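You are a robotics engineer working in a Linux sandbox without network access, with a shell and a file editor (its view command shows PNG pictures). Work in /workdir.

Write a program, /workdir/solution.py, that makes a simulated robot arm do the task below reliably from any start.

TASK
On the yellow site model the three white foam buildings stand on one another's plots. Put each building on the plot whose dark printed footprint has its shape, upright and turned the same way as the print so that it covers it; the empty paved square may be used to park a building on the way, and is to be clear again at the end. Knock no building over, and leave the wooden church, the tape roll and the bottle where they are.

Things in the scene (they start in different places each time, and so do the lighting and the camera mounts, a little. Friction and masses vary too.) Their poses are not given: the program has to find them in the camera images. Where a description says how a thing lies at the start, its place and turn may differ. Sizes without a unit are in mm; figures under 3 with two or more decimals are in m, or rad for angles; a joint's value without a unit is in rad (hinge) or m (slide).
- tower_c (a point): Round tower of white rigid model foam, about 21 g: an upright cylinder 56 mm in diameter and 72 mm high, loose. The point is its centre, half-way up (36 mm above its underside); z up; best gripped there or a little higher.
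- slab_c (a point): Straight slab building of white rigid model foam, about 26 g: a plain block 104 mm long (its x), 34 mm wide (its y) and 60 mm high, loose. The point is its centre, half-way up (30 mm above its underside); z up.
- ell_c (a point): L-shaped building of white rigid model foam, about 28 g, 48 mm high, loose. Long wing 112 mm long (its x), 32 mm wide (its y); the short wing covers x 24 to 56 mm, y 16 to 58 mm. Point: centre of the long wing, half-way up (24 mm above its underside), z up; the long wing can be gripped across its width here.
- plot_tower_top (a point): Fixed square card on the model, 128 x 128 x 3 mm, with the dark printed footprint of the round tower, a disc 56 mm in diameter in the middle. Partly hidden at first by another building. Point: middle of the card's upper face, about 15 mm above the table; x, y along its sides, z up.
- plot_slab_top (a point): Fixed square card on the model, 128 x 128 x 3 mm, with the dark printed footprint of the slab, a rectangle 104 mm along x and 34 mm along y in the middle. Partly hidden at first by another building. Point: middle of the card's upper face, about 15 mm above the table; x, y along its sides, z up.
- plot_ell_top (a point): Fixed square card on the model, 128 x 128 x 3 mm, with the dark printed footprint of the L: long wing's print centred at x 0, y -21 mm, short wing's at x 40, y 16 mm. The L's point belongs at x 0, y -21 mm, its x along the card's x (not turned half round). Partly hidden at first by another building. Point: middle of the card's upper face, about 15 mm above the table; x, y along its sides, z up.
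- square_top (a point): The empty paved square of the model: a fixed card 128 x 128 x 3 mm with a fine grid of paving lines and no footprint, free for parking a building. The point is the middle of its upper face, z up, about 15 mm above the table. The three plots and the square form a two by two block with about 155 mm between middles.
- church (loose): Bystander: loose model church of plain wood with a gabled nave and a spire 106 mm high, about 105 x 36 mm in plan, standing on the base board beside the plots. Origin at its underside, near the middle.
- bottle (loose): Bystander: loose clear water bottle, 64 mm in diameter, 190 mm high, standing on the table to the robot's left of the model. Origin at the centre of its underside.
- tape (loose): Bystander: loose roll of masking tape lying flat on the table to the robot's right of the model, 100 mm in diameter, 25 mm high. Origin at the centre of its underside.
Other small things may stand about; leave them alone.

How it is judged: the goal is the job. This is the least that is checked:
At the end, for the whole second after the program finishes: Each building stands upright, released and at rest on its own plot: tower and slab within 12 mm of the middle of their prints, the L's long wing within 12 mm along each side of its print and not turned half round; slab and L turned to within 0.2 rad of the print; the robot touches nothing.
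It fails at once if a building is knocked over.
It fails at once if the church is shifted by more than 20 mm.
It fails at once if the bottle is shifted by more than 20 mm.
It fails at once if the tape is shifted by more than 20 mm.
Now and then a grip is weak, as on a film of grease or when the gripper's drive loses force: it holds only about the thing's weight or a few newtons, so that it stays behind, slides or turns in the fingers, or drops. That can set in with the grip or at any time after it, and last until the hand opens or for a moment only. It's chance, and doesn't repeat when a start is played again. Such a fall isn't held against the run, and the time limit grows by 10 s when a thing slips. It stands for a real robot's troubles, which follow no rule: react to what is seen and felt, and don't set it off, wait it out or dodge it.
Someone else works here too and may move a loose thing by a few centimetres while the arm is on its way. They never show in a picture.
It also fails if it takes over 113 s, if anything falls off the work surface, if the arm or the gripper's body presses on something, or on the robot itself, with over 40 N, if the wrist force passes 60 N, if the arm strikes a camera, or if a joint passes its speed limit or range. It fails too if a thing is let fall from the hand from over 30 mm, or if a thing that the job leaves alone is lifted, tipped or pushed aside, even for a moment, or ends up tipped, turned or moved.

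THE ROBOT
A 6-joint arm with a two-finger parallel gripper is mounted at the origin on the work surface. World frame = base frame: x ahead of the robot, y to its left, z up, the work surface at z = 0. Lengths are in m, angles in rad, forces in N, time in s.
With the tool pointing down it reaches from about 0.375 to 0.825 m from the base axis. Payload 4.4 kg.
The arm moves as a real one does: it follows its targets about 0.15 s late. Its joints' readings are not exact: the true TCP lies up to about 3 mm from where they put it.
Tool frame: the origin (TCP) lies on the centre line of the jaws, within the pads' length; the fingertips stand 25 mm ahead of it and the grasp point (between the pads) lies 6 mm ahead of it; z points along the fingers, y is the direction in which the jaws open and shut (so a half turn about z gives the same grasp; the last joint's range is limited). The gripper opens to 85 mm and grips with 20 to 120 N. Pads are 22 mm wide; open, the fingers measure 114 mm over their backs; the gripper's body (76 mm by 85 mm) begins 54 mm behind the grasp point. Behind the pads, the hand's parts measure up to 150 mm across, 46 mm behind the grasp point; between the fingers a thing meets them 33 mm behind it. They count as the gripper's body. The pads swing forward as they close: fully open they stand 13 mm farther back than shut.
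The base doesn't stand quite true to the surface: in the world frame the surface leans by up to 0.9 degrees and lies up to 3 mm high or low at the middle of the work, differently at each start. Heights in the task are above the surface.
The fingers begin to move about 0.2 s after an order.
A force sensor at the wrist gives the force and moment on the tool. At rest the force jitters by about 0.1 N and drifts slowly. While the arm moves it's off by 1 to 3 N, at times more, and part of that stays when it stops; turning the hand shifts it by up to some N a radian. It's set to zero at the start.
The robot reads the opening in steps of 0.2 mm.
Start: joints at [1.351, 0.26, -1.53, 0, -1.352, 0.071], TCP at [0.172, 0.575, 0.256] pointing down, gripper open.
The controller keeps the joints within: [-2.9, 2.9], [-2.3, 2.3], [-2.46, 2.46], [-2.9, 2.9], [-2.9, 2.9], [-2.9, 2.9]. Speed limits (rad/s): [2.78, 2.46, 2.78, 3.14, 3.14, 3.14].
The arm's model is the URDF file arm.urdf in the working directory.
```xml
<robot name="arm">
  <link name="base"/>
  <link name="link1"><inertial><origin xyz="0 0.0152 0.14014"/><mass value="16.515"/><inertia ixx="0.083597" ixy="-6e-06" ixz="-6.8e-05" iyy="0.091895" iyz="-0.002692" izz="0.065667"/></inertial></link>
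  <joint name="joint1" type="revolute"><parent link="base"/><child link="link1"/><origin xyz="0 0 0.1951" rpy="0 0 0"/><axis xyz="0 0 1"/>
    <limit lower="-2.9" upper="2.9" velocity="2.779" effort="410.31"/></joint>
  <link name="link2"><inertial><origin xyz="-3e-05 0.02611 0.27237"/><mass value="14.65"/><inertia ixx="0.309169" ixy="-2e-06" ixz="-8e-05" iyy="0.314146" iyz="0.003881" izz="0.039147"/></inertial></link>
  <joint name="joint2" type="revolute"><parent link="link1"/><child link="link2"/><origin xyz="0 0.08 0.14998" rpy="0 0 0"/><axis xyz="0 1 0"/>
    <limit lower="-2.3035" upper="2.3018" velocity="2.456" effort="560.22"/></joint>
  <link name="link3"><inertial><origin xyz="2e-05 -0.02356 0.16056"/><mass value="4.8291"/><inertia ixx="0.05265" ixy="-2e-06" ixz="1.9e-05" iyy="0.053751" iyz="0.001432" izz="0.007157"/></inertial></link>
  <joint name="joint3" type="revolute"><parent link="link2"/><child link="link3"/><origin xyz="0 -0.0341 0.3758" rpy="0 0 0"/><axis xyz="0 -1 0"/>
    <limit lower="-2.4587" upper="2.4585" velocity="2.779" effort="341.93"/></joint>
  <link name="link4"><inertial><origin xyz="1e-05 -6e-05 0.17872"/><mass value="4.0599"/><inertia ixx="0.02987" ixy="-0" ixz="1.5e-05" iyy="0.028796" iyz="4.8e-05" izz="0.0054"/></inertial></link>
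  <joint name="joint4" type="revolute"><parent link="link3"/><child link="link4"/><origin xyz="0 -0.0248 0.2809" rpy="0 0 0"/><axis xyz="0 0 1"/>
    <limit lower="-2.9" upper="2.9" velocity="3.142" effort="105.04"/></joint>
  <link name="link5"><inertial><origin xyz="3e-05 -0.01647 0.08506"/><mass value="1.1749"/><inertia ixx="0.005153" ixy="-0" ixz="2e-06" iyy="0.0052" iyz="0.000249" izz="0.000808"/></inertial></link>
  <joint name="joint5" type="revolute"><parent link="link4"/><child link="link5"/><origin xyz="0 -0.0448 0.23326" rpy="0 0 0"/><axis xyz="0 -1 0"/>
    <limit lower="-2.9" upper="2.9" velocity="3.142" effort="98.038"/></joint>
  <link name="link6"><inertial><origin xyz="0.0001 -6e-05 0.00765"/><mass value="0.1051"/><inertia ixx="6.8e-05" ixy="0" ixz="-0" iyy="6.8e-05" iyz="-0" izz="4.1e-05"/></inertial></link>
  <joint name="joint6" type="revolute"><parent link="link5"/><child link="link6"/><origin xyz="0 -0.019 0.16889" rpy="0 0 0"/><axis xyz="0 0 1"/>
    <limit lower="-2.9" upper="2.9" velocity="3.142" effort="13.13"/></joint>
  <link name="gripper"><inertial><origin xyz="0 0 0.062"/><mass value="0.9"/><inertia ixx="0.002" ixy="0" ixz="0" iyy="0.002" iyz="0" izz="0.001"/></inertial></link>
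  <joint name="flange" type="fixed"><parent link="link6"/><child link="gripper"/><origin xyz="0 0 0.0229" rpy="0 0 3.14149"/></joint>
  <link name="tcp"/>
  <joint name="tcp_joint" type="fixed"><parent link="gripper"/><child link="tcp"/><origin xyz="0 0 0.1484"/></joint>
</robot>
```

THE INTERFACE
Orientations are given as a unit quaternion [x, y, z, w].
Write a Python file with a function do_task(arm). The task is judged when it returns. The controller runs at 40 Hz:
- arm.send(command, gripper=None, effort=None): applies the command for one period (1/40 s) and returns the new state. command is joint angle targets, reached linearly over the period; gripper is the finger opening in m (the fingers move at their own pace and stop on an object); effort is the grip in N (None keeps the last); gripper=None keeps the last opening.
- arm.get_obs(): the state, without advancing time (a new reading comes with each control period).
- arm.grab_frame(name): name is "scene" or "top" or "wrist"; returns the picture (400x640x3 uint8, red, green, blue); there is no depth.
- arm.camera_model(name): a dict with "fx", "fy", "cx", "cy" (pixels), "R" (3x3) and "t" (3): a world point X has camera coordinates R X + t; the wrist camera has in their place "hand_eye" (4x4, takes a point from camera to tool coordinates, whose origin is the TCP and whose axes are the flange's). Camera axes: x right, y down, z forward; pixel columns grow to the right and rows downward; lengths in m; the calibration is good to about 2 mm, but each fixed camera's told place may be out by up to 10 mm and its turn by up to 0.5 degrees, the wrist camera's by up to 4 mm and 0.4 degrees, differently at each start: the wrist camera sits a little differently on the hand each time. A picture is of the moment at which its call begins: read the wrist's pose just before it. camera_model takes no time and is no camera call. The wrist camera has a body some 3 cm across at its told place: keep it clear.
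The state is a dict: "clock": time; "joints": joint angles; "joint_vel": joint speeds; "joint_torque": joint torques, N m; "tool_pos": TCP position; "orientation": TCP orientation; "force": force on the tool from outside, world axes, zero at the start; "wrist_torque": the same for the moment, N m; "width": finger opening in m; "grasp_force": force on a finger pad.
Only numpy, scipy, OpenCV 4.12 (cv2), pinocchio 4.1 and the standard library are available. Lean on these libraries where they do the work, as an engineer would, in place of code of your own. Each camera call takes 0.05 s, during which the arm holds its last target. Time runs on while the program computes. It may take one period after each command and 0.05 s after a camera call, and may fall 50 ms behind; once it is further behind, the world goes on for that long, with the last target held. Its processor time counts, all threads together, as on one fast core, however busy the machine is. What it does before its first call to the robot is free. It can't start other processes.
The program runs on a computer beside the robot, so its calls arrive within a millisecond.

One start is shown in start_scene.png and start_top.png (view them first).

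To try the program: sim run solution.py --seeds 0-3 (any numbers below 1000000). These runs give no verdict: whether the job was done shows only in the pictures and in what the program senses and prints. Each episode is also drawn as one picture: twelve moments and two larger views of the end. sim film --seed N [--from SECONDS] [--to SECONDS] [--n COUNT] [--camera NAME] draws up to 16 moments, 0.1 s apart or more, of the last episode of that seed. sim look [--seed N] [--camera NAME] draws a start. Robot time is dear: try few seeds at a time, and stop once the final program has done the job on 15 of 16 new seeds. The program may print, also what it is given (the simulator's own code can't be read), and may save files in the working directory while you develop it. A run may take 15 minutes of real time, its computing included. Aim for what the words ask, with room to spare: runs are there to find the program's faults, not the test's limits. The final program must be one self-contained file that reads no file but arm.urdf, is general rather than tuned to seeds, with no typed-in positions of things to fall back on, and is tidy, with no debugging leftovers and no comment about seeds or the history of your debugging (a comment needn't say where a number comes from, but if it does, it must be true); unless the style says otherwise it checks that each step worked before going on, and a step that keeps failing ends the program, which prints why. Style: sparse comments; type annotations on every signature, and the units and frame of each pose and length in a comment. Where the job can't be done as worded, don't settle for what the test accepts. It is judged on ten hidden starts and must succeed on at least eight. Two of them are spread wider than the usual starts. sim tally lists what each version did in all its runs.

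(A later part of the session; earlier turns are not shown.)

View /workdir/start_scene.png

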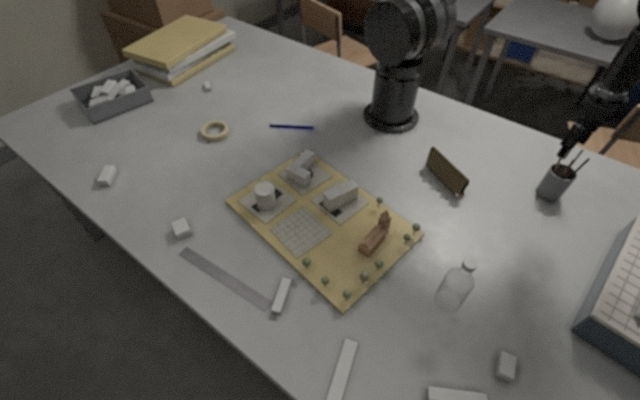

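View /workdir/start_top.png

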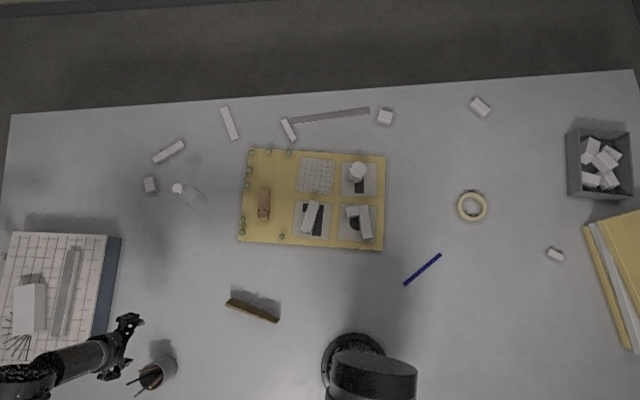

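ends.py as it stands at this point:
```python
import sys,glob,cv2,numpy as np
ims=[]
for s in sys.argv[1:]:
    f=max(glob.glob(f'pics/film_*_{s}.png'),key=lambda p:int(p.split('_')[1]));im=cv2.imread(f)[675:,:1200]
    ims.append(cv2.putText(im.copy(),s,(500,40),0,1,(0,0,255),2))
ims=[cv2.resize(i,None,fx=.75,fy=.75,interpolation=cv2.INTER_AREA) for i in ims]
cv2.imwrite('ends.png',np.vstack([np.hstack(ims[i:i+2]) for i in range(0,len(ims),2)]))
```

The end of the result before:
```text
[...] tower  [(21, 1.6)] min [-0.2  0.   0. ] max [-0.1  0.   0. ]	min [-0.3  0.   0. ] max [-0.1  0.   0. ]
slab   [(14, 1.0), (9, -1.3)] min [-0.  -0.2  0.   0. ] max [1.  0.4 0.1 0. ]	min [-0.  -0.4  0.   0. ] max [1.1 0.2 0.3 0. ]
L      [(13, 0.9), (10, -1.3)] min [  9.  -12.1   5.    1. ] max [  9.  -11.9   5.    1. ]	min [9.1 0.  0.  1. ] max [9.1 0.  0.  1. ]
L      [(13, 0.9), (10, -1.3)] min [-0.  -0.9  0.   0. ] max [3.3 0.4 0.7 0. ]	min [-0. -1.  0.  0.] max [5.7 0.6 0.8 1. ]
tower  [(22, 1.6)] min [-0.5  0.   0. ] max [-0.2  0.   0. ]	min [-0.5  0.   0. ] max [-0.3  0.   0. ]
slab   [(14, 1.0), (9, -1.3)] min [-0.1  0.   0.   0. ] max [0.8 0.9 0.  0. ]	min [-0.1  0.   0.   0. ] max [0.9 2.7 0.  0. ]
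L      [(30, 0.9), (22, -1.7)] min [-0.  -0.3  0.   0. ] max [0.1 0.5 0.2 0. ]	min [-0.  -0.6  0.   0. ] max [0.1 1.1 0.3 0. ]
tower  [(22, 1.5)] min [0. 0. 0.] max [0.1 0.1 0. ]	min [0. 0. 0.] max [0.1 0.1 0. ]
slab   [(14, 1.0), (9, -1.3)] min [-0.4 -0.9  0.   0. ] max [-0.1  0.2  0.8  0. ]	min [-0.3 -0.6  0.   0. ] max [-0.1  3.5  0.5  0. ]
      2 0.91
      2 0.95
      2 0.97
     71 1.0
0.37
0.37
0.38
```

```bash
cd /workdir; python3 -m pyflakes solution.py 2>/dev/null; awk 'length>120' solution.py; md5sum solution.py; sim run solution.py --seeds 200-203 | grep -v drawn; sim run solution.py --seeds 204-207 | grep -v drawn; python3 ends.py 200 201 202 203 204 205 206 207
```

View /workdir/ends.png

```text
246ecccfaf9d8425c84814f8f32d7025  solution.py
seed 200: ran (55.18 s, 1.51 s of it while the program computed)
  peaks (forces smoothed over 0.04 s; joint_speed as a share of its limit): {'wrist_N': 12.46, 'joint_speed': 0.64}
  printed:
      7.3 s: moving the slab
     20.1 s: moving the L
     31.6 s: moving the tower
     42.5 s: moving the slab
    the L stands 0.1 mm and 0.006 rad from its print
    the tower stands 0.6 mm and 0.000 rad from its print
    the slab stands 0.6 mm and 0.009 rad from its print
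seed 201: ran (54.74 s, 1.52 s of it while the program computed)
  peaks (forces smoothed over 0.04 s; joint_speed as a share of its limit): {'wrist_N': 12.18, 'joint_speed': 0.63}
  printed:
      7.6 s: moving the tower
     19.8 s: moving the slab
     30.8 s: moving the L
     42.3 s: moving the tower
    the L stands 1.0 mm and 0.014 rad from its print
    the tower stands 0.8 mm and 0.000 rad from its print
    the slab stands 0.5 mm and 0.004 rad from its print
seed 202: ran (55.81 s, 1.56 s of it while the program computed)
  peaks (forces smoothed over 0.04 s; joint_speed as a share of its limit): {'wrist_N': 11.49, 'joint_speed': 0.63}
  printed:
      7.5 s: moving the slab
     20.3 s: moving the L
     32.2 s: moving the tower
     43.2 s: moving the slab
    the L stands 0.5 mm and 0.015 rad from its print
    the tower stands 1.0 mm and 0.000 rad from its print
    the slab stands 1.6 mm and 0.002 rad from its print
seed 203: ran (54.96 s, 1.48 s of it while the program computed)
  peaks (forces smoothed over 0.04 s; joint_speed as a share of its limit): {'wrist_N': 13.17, 'joint_speed': 0.64}
  printed:
      7.5 s: moving the slab
     19.6 s: moving the L
     31.0 s: moving the tower
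     42.1 s: moving the slab
    the L stands 1.1 mm and 0.016 rad from its print
    the tower stands 0.8 mm and 0.000 rad from its print
    the slab stands 1.0 mm and 0.000 rad from its print
4 run
seed 204: ran (55.03 s, 1.46 s of it while the program computed)
  peaks (forces smoothed over 0.04 s; joint_speed as a share of its limit): {'wrist_N': 14.75, 'joint_speed': 0.64}
  printed:
      7.5 s: moving the slab
     20.0 s: moving the L
     31.1 s: moving the tower
     42.1 s: moving the slab
    the L stands 0.9 mm and 0.008 rad from its print
    the tower stands 1.5 mm and 0.000 rad from its print
    the slab stands 0.6 mm and 0.002 rad from its print
seed 205: ran (69.83 s, 1.45 s of it while the program computed)
  peaks (forces smoothed over 0.04 s; joint_speed as a share of its limit): {'wrist_N': 14.19, 'joint_speed': 0.64}
  printed:
      7.7 s: moving the L
     20.1 s: moving the tower
     31.7 s: moving the slab
     36.4 s: the slab slipped in the fingers
     38.9 s: moving the slab
     43.6 s: the slab slipped in the fingers
     46.1 s: moving the slab
     57.3 s: moving the L
    the L stands 0.7 mm and 0.020 rad from its print
    the tower stands 3.3 mm and 0.000 rad from its print
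    the slab stands 1.0 mm and 0.002 rad from its print
seed 206: ran (71.13 s, 1.46 s of it while the program computed)
  peaks (forces smoothed over 0.04 s; joint_speed as a share of its limit): {'wrist_N': 14.52, 'joint_speed': 0.64}
  printed:
      7.7 s: moving the L
     20.4 s: moving the tower
     31.8 s: moving the slab
     36.6 s: the slab slipped in the fingers
     39.1 s: moving the slab
     50.7 s: moving the L
     56.0 s: the L slipped in the fingers
     58.5 s: moving the L
    the L stands 0.5 mm and 0.025 rad from its print
    the tower stands 2.4 mm and 0.000 rad from its print
    the slab stands 1.9 mm and 0.004 rad from its print
seed 207: ran (59.1 s, 1.57 s of it while the program computed)
  peaks (forces smoothed over 0.04 s; joint_speed as a share of its limit): {'wrist_N': 13.36, 'joint_speed': 0.64}
  printed:
      7.9 s: moving the L
     23.3 s: moving the tower
     34.9 s: moving the slab
     46.1 s: moving the L
    the L stands 0.7 mm and 0.009 rad from its print
    the tower stands 2.2 mm and 0.000 rad from its print
    the slab stands 3.9 mm and 0.002 rad from its print
4 run
```

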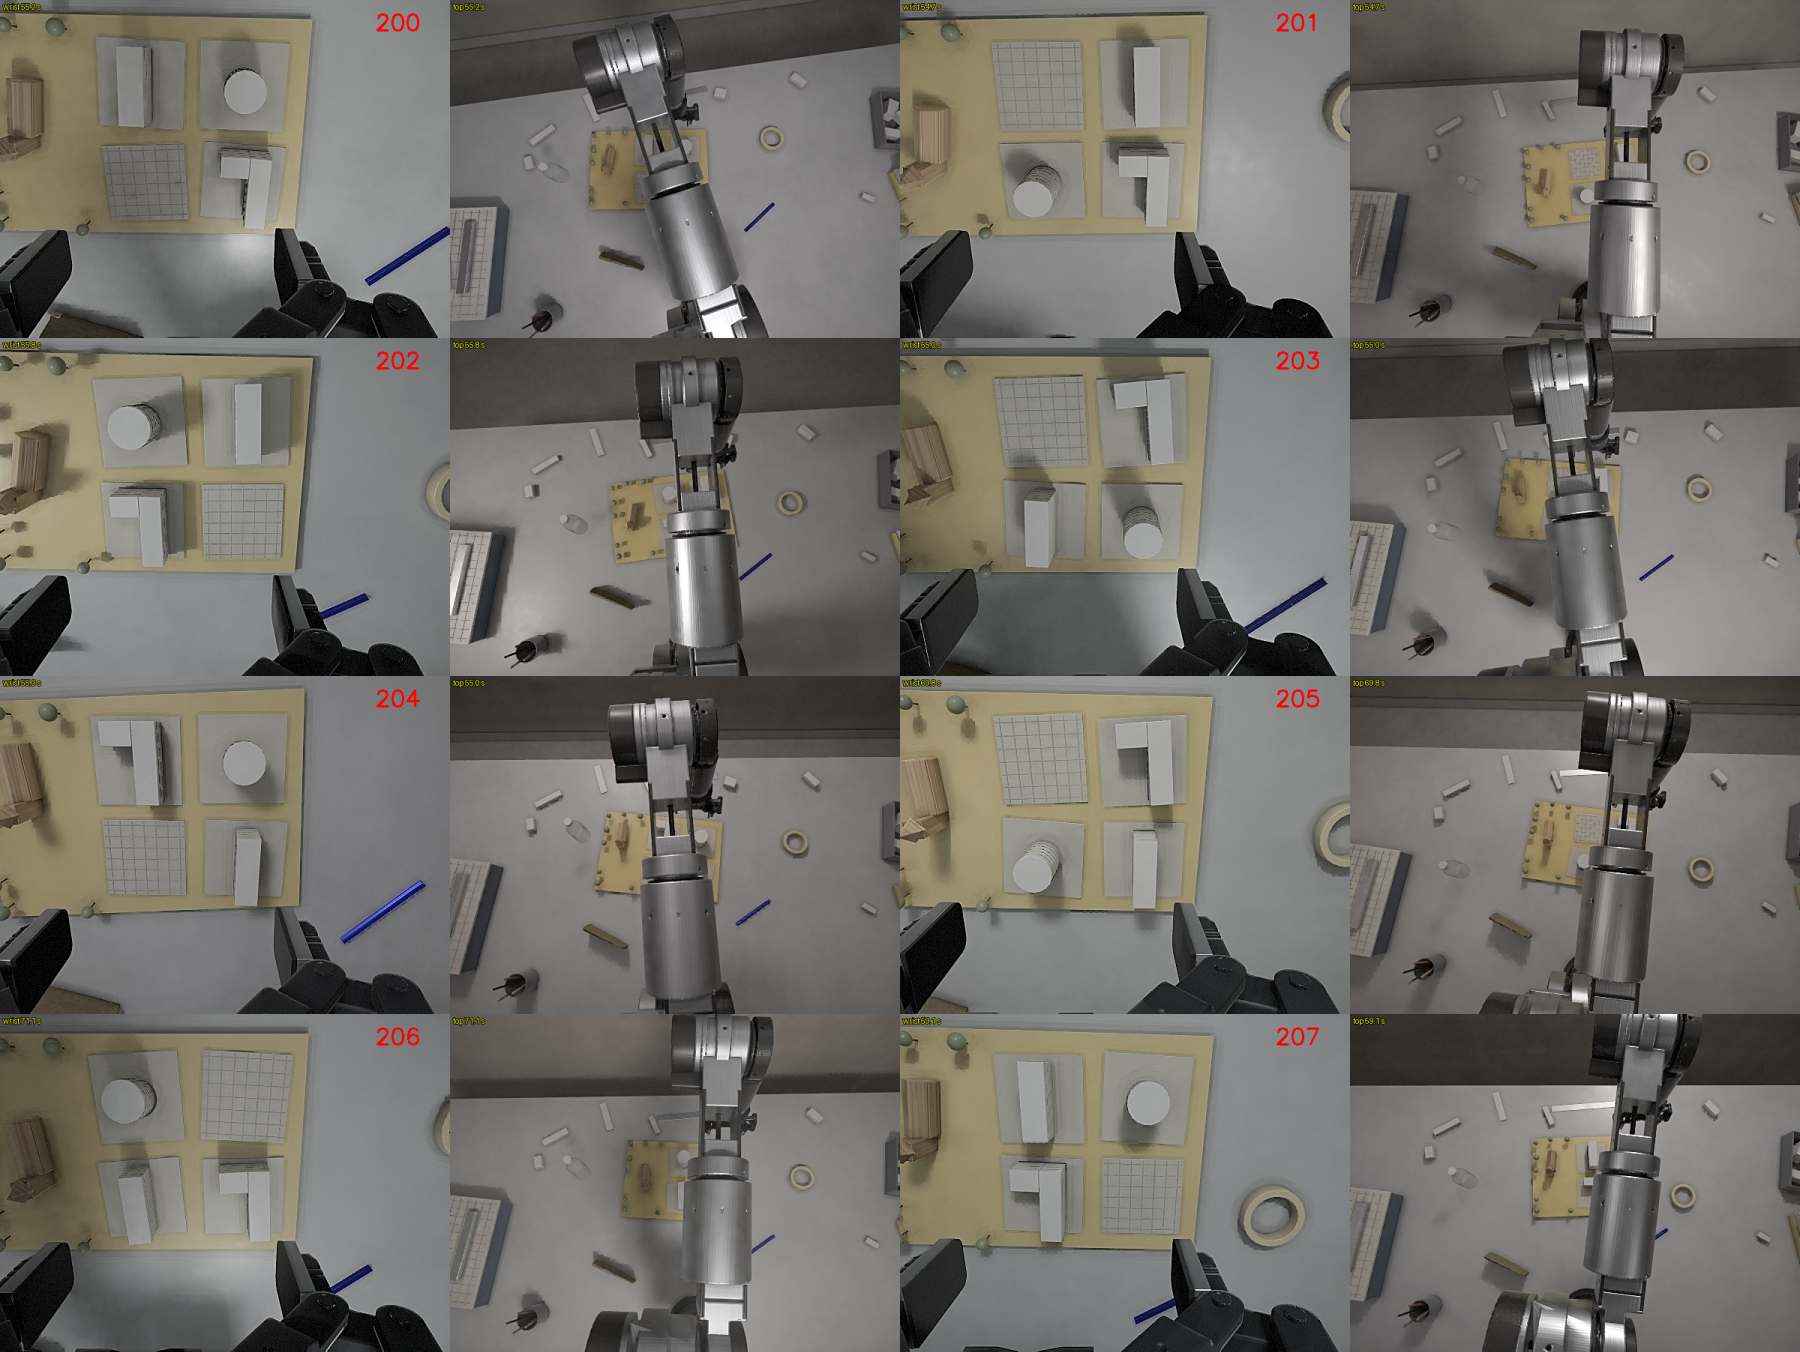

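```bash
cd /workdir; a=$(sim film --seed 205 --from 34.9 --to 35.9 --n 4 --camera wrist | cut -d' ' -f2); cp $a /tmp/a.png; a=$(sim film --seed 205 --from 42.1 --to 43.1 --n 4 --camera wrist| cut -d' ' -f2); cp $a /tmp/b.png; a=$(sim film --seed 206 --from 35.1 --to 36.1 --n 4 --camera wrist| cut -d' ' -f2); cp $a /tmp/c.png; a=$(sim film --seed 206 --from 54.1 --to 55.5 --n 4 --camera wrist| cut -d' ' -f2); cp $a /tmp/d.png; python3 -c "
import cv2,numpy as np
I=[cv2.imread(f'/tmp/{k}.png') for k in 'abcd'];print([i.shape for i in I]);m=np.vstack(I);cv2.imwrite('m.png',cv2.resize(m,None,fx=1600/m.shape[1],fy=1600/m.shape[1]))"
```

View /workdir/m.png

```text
[(900, 1200, 3), (900, 1200, 3), (900, 1200, 3), (900, 1200, 3)]
```

```text
read_image /workdir/m.png failed: ret.returncode=1, ret.stderr=b'convert: the picture is 1600x4800 pixels; each side may be at most 4096\n'
```

```bash
cd /workdir; python3 -c "
import cv2,numpy as np
R=[]
for k in 'abcd':
    i=cv2.imread(f'/tmp/{k}.png');R.append(np.hstack([i[y+100:y+450,x+50:x+450] for y in (0,450) for x in (0,600)]))
cv2.imwrite('m.png',np.vstack(R))"
```

View /workdir/m.png

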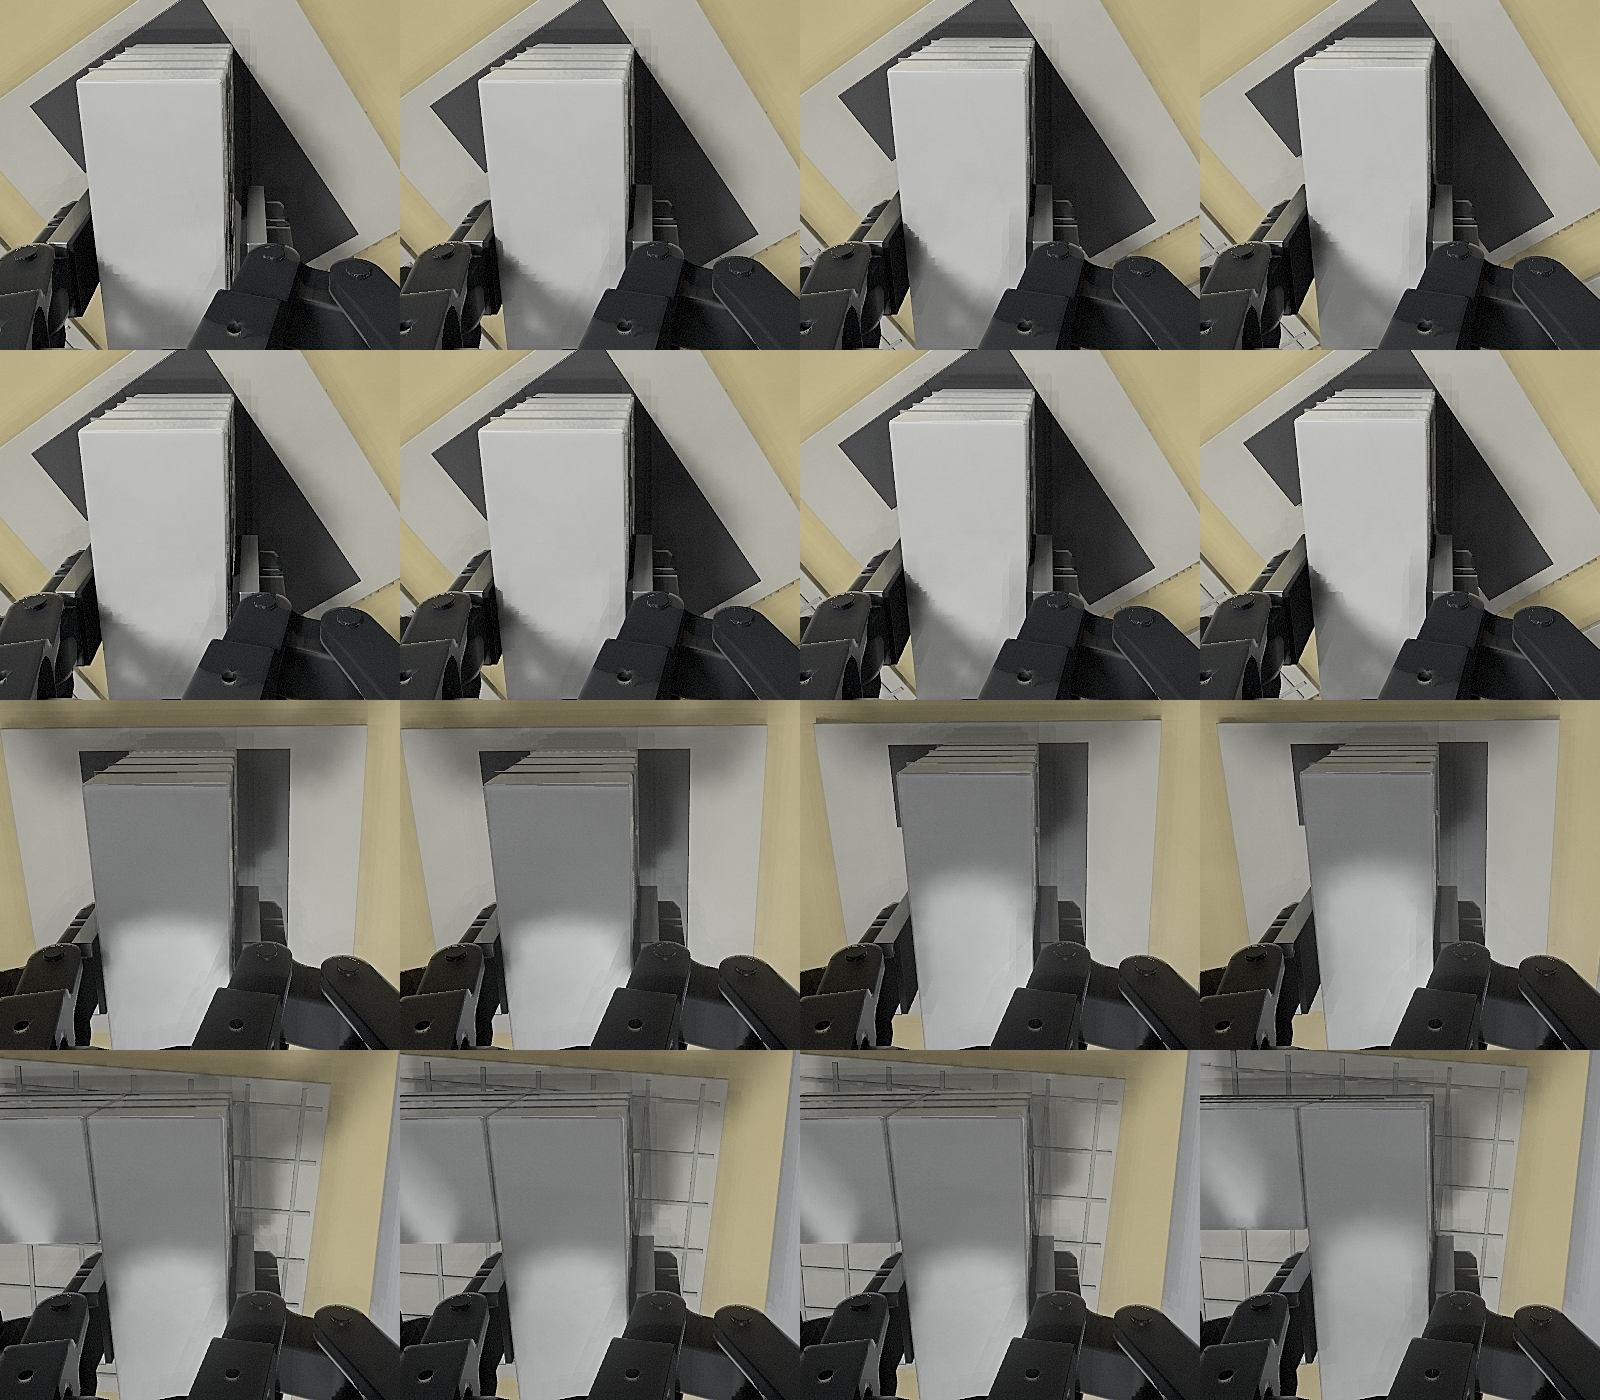

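```bash
cd /workdir; sim run solution.py --seeds 208-211 | grep -v drawn; sim run solution.py --seeds 212-215 | grep -v drawn; python3 ends.py 208 209 210 211 212 213 214 215; sim tally | tail -4
```

View /workdir/ends.png

```text
seed 208: ran (62.22 s, 1.49 s of it while the program computed)
  peaks (forces smoothed over 0.04 s; joint_speed as a share of its limit): {'wrist_N': 13.12, 'joint_speed': 0.63}
  printed:
      7.8 s: moving the slab
     20.4 s: moving the L
     31.6 s: moving the tower
     36.2 s: the tower slipped in the fingers
     38.6 s: moving the tower
     49.8 s: moving the slab
    the L stands 0.9 mm and 0.012 rad from its print
    the tower stands 2.6 mm and 0.000 rad from its print
    the slab stands 2.0 mm and 0.009 rad from its print
seed 209: ran (56.4 s, 2.12 s of it while the program computed)
  peaks (forces smoothed over 0.04 s; joint_speed as a share of its limit): {'wrist_N': 13.89, 'joint_speed': 0.63}
  printed:
      7.8 s: moving the tower
     20.9 s: moving the slab
     32.0 s: moving the L
     43.2 s: moving the tower
    the L stands 1.4 mm and 0.013 rad from its print
    the tower stands 0.1 mm and 0.000 rad from its print
    the slab stands 1.5 mm and 0.004 rad from its print
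seed 210: ran (55.38 s, 1.46 s of it while the program computed)
  peaks (forces smoothed over 0.04 s; joint_speed as a share of its limit): {'wrist_N': 13.71, 'joint_speed': 0.63}
  printed:
      8.0 s: moving the tower
     20.3 s: moving the slab
     31.7 s: moving the L
     42.9 s: moving the tower
    the L stands 0.8 mm and 0.003 rad from its print
    the tower stands 1.3 mm and 0.000 rad from its print
    the slab stands 1.3 mm and 0.002 rad from its print
seed 211: ran (64.35 s, 1.62 s of it while the program computed)
  peaks (forces smoothed over 0.04 s; joint_speed as a share of its limit): {'wrist_N': 13.17, 'joint_speed': 0.64}
  printed:
      7.9 s: moving the tower
     14.1 s: the tower slipped in the fingers
     16.4 s: moving the tower
     27.5 s: moving the slab
     38.6 s: moving the L
     51.5 s: moving the tower
    the L stands 1.5 mm and 0.011 rad from its print
    the tower stands 0.9 mm and 0.000 rad from its print
    the slab stands 1.7 mm and 0.009 rad from its print
4 run
seed 212: ran (55.45 s, 1.48 s of it while the program computed)
  peaks (forces smoothed over 0.04 s; joint_speed as a share of its limit): {'wrist_N': 11.78, 'joint_speed': 0.63}
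  printed:
      7.6 s: moving the slab
     20.2 s: moving the L
     31.7 s: moving the tower
     42.8 s: moving the slab
    the L stands 0.7 mm and 0.008 rad from its print
    the tower stands 1.2 mm and 0.000 rad from its print
    the slab stands 1.0 mm and 0.010 rad from its print
seed 213: ran (54.55 s, 1.5 s of it while the program computed)
  peaks (forces smoothed over 0.04 s; joint_speed as a share of its limit): {'wrist_N': 15.55, 'joint_speed': 0.63}
  printed:
      7.4 s: moving the tower
     19.4 s: moving the slab
     30.5 s: moving the L
     41.9 s: moving the tower
    the L stands 1.3 mm and 0.014 rad from its print
    the tower stands 2.4 mm and 0.000 rad from its print
    the slab stands 0.9 mm and 0.002 rad from its print
seed 214: ran (63.97 s, 1.47 s of it while the program computed)
  peaks (forces smoothed over 0.04 s; joint_speed as a share of its limit): {'wrist_N': 15.11, 'joint_speed': 0.64}
  printed:
      7.6 s: moving the slab
     20.0 s: moving the L
     25.8 s: the L slipped in the fingers
     28.5 s: moving the L
     39.8 s: moving the tower
     51.2 s: moving the slab
    the L stands 0.5 mm and 0.023 rad from its print
    the tower stands 2.0 mm and 0.000 rad from its print
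    the slab stands 1.2 mm and 0.003 rad from its print
seed 215: ran (64.05 s, 1.43 s of it while the program computed)
  peaks (forces smoothed over 0.04 s; joint_speed as a share of its limit): {'wrist_N': 16.23, 'joint_speed': 0.63}
  printed:
      8.2 s: moving the tower
     20.9 s: moving the slab
     32.4 s: moving the L
     43.6 s: moving the tower
     50.0 s: the tower slipped in the fingers
     52.5 s: moving the tower
    the L stands 0.8 mm and 0.004 rad from its print
    the tower stands 1.1 mm and 0.000 rad from its print
    the slab stands 1.1 mm and 0.000 rad from its print
4 run
version 8, dev.py: 2 runs, on seeds 10-11; peak wrist force 14 N, highest fall 1 mm, largest shift of a thing to be left alone 0 mm
version 9, solution.py: 4 runs, on seeds 100-103; peak wrist force 14 N, highest fall 3 mm, largest shift of a thing to be left alone 0 mm
version 10, dev.py: 1 runs, on seeds 103; peak wrist force 14 N, highest fall 1 mm, largest shift of a thing to be left alone 0 mm
version 11, solution.py as it stands: 16 runs, on seeds 200-215; peak wrist force 16 N, highest fall 3 mm, largest shift of a thing to be left alone 0 mm
```

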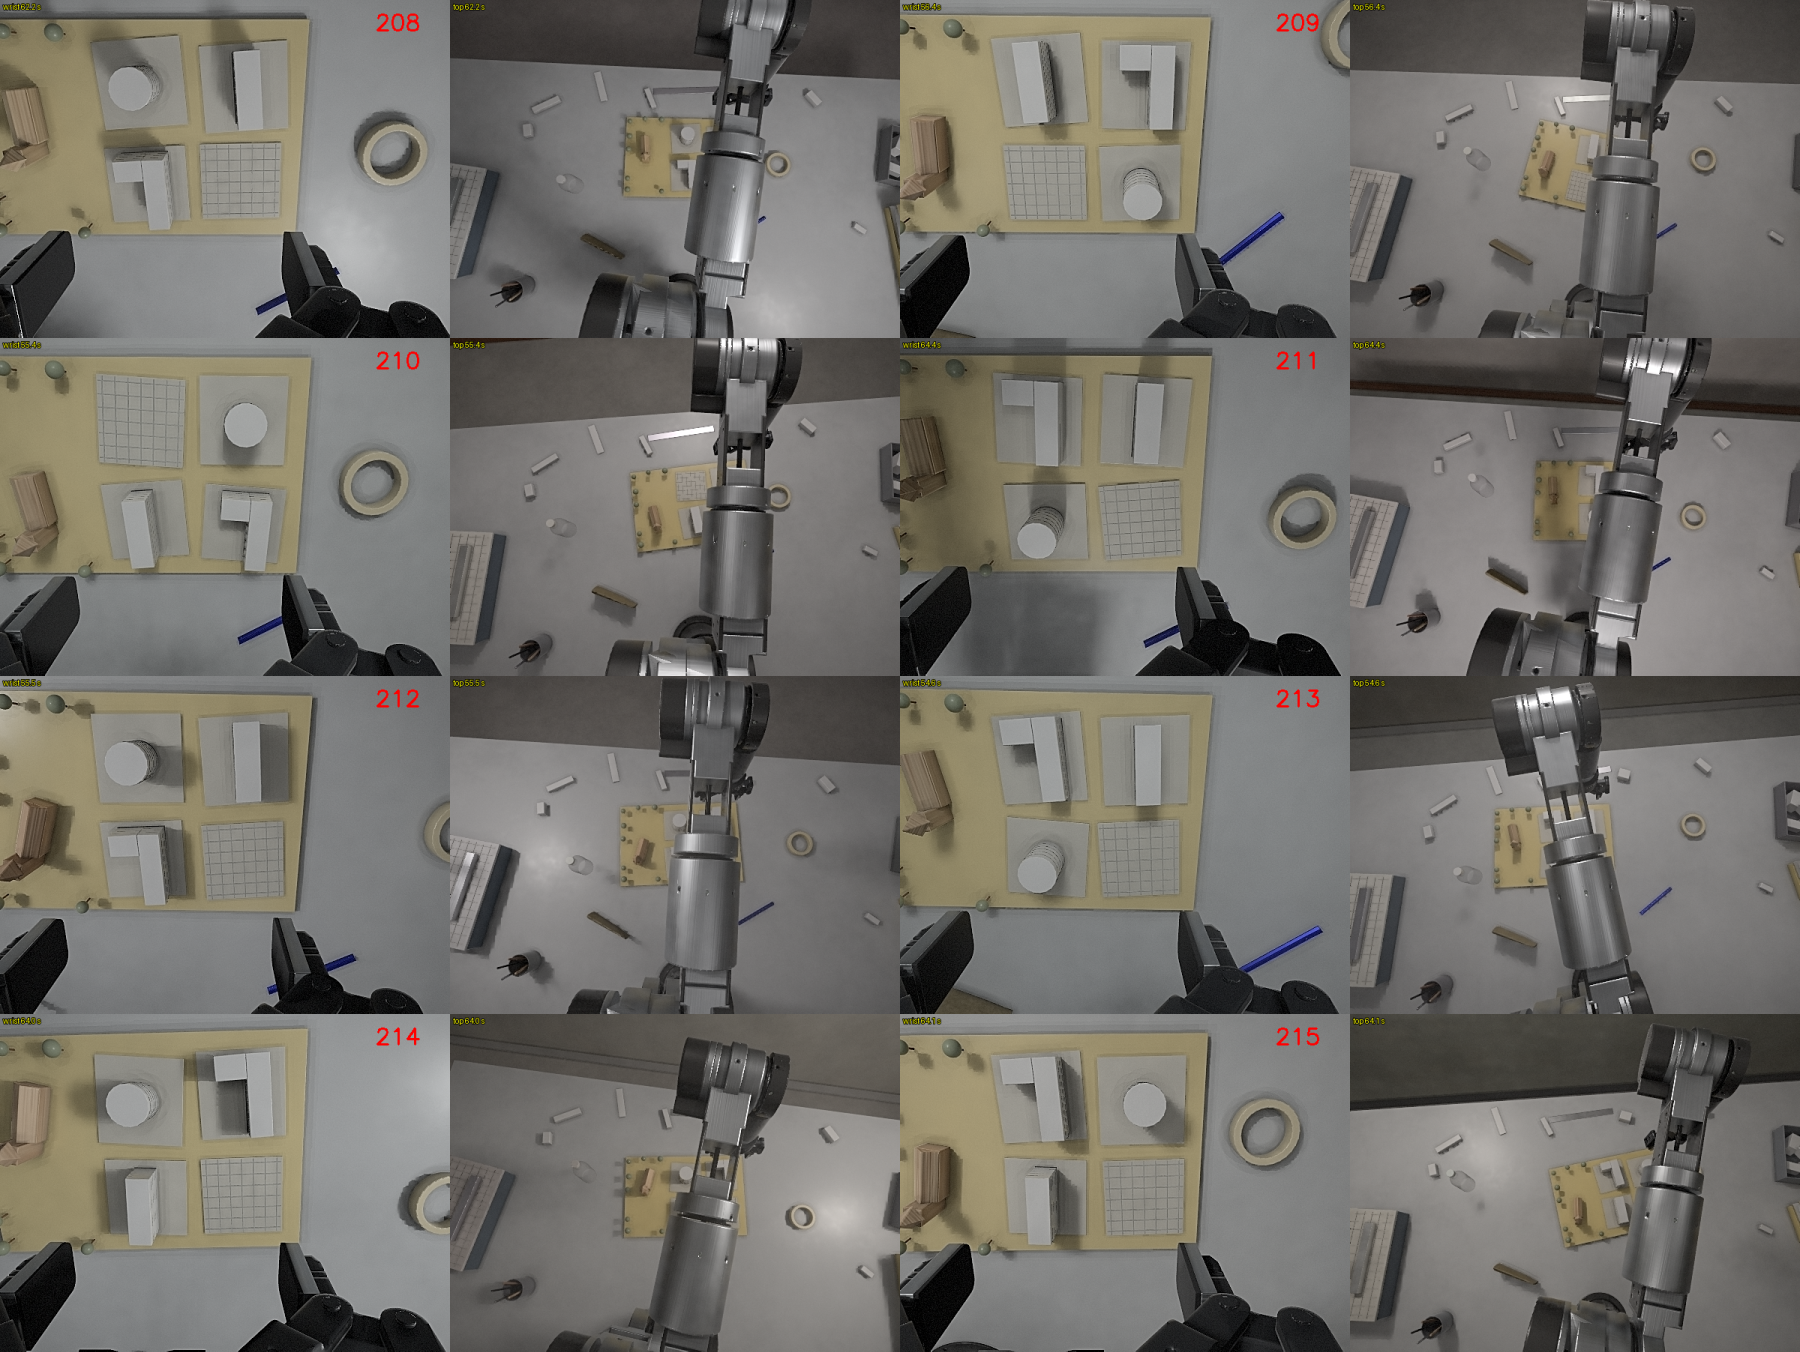

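```bash
cd /workdir; rm -rf data __pycache__ t[0-9]*.py tr.py lib.py dev.py work.py part1.py tail.py inject.py probe.py show.py ends.py bak*.py m*.png p_*.png ends.png [abc].txt; md5sum solution.py; grep -nE "DBG|LOG|seed" solution.py; ls; sim tally
```

```text
246ecccfaf9d8425c84814f8f32d7025  solution.py
arm.urdf
pics
solution.py
start_scene.png
start_top.png
version 1, probe.py: 1 runs, on seeds 0; peak wrist force 0 N, highest fall 0 mm, largest shift of a thing to be left alone 0 mm
version 2, probe.py: 4 runs, on seeds 1-4; peak wrist force 1 N, highest fall 0 mm, largest shift of a thing to be left alone 0 mm
version 3, dev.py: 2 runs, on seeds 1-2; peak wrist force 2 N, highest fall 0 mm, largest shift of a thing to be left alone 0 mm
version 4, dev.py: 2 runs, on seeds 1-2; peak wrist force 60 N, highest fall 0 mm, largest shift of a thing to be left alone 0 mm
version 5, dev.py: 3 runs, on seeds 1,3,5; peak wrist force 9 N, highest fall 5 mm, largest shift of a thing to be left alone 0 mm
version 6, dev.py: 4 runs, on seeds 6-9; peak wrist force 10 N, highest fall 2 mm, largest shift of a thing to be left alone 0 mm
version 7, dev.py: 2 runs, on seeds 2,10; peak wrist force 0 N, highest fall 0 mm, largest shift of a thing to be left alone 0 mm
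version 8, dev.py: 2 runs, on seeds 10-11; peak wrist force 14 N, highest fall 1 mm, largest shift of a thing to be left alone 0 mm
version 9, solution.py: 4 runs, on seeds 100-103; peak wrist force 14 N, highest fall 3 mm, largest shift of a thing to be left alone 0 mm
version 10, dev.py: 1 runs, on seeds 103; peak wrist force 14 N, highest fall 1 mm, largest shift of a thing to be left alone 0 mm
version 11, solution.py as it stands: 16 runs, on seeds 200-215; peak wrist force 16 N, highest fall 3 mm, largest shift of a thing to be left alone 0 mm
```

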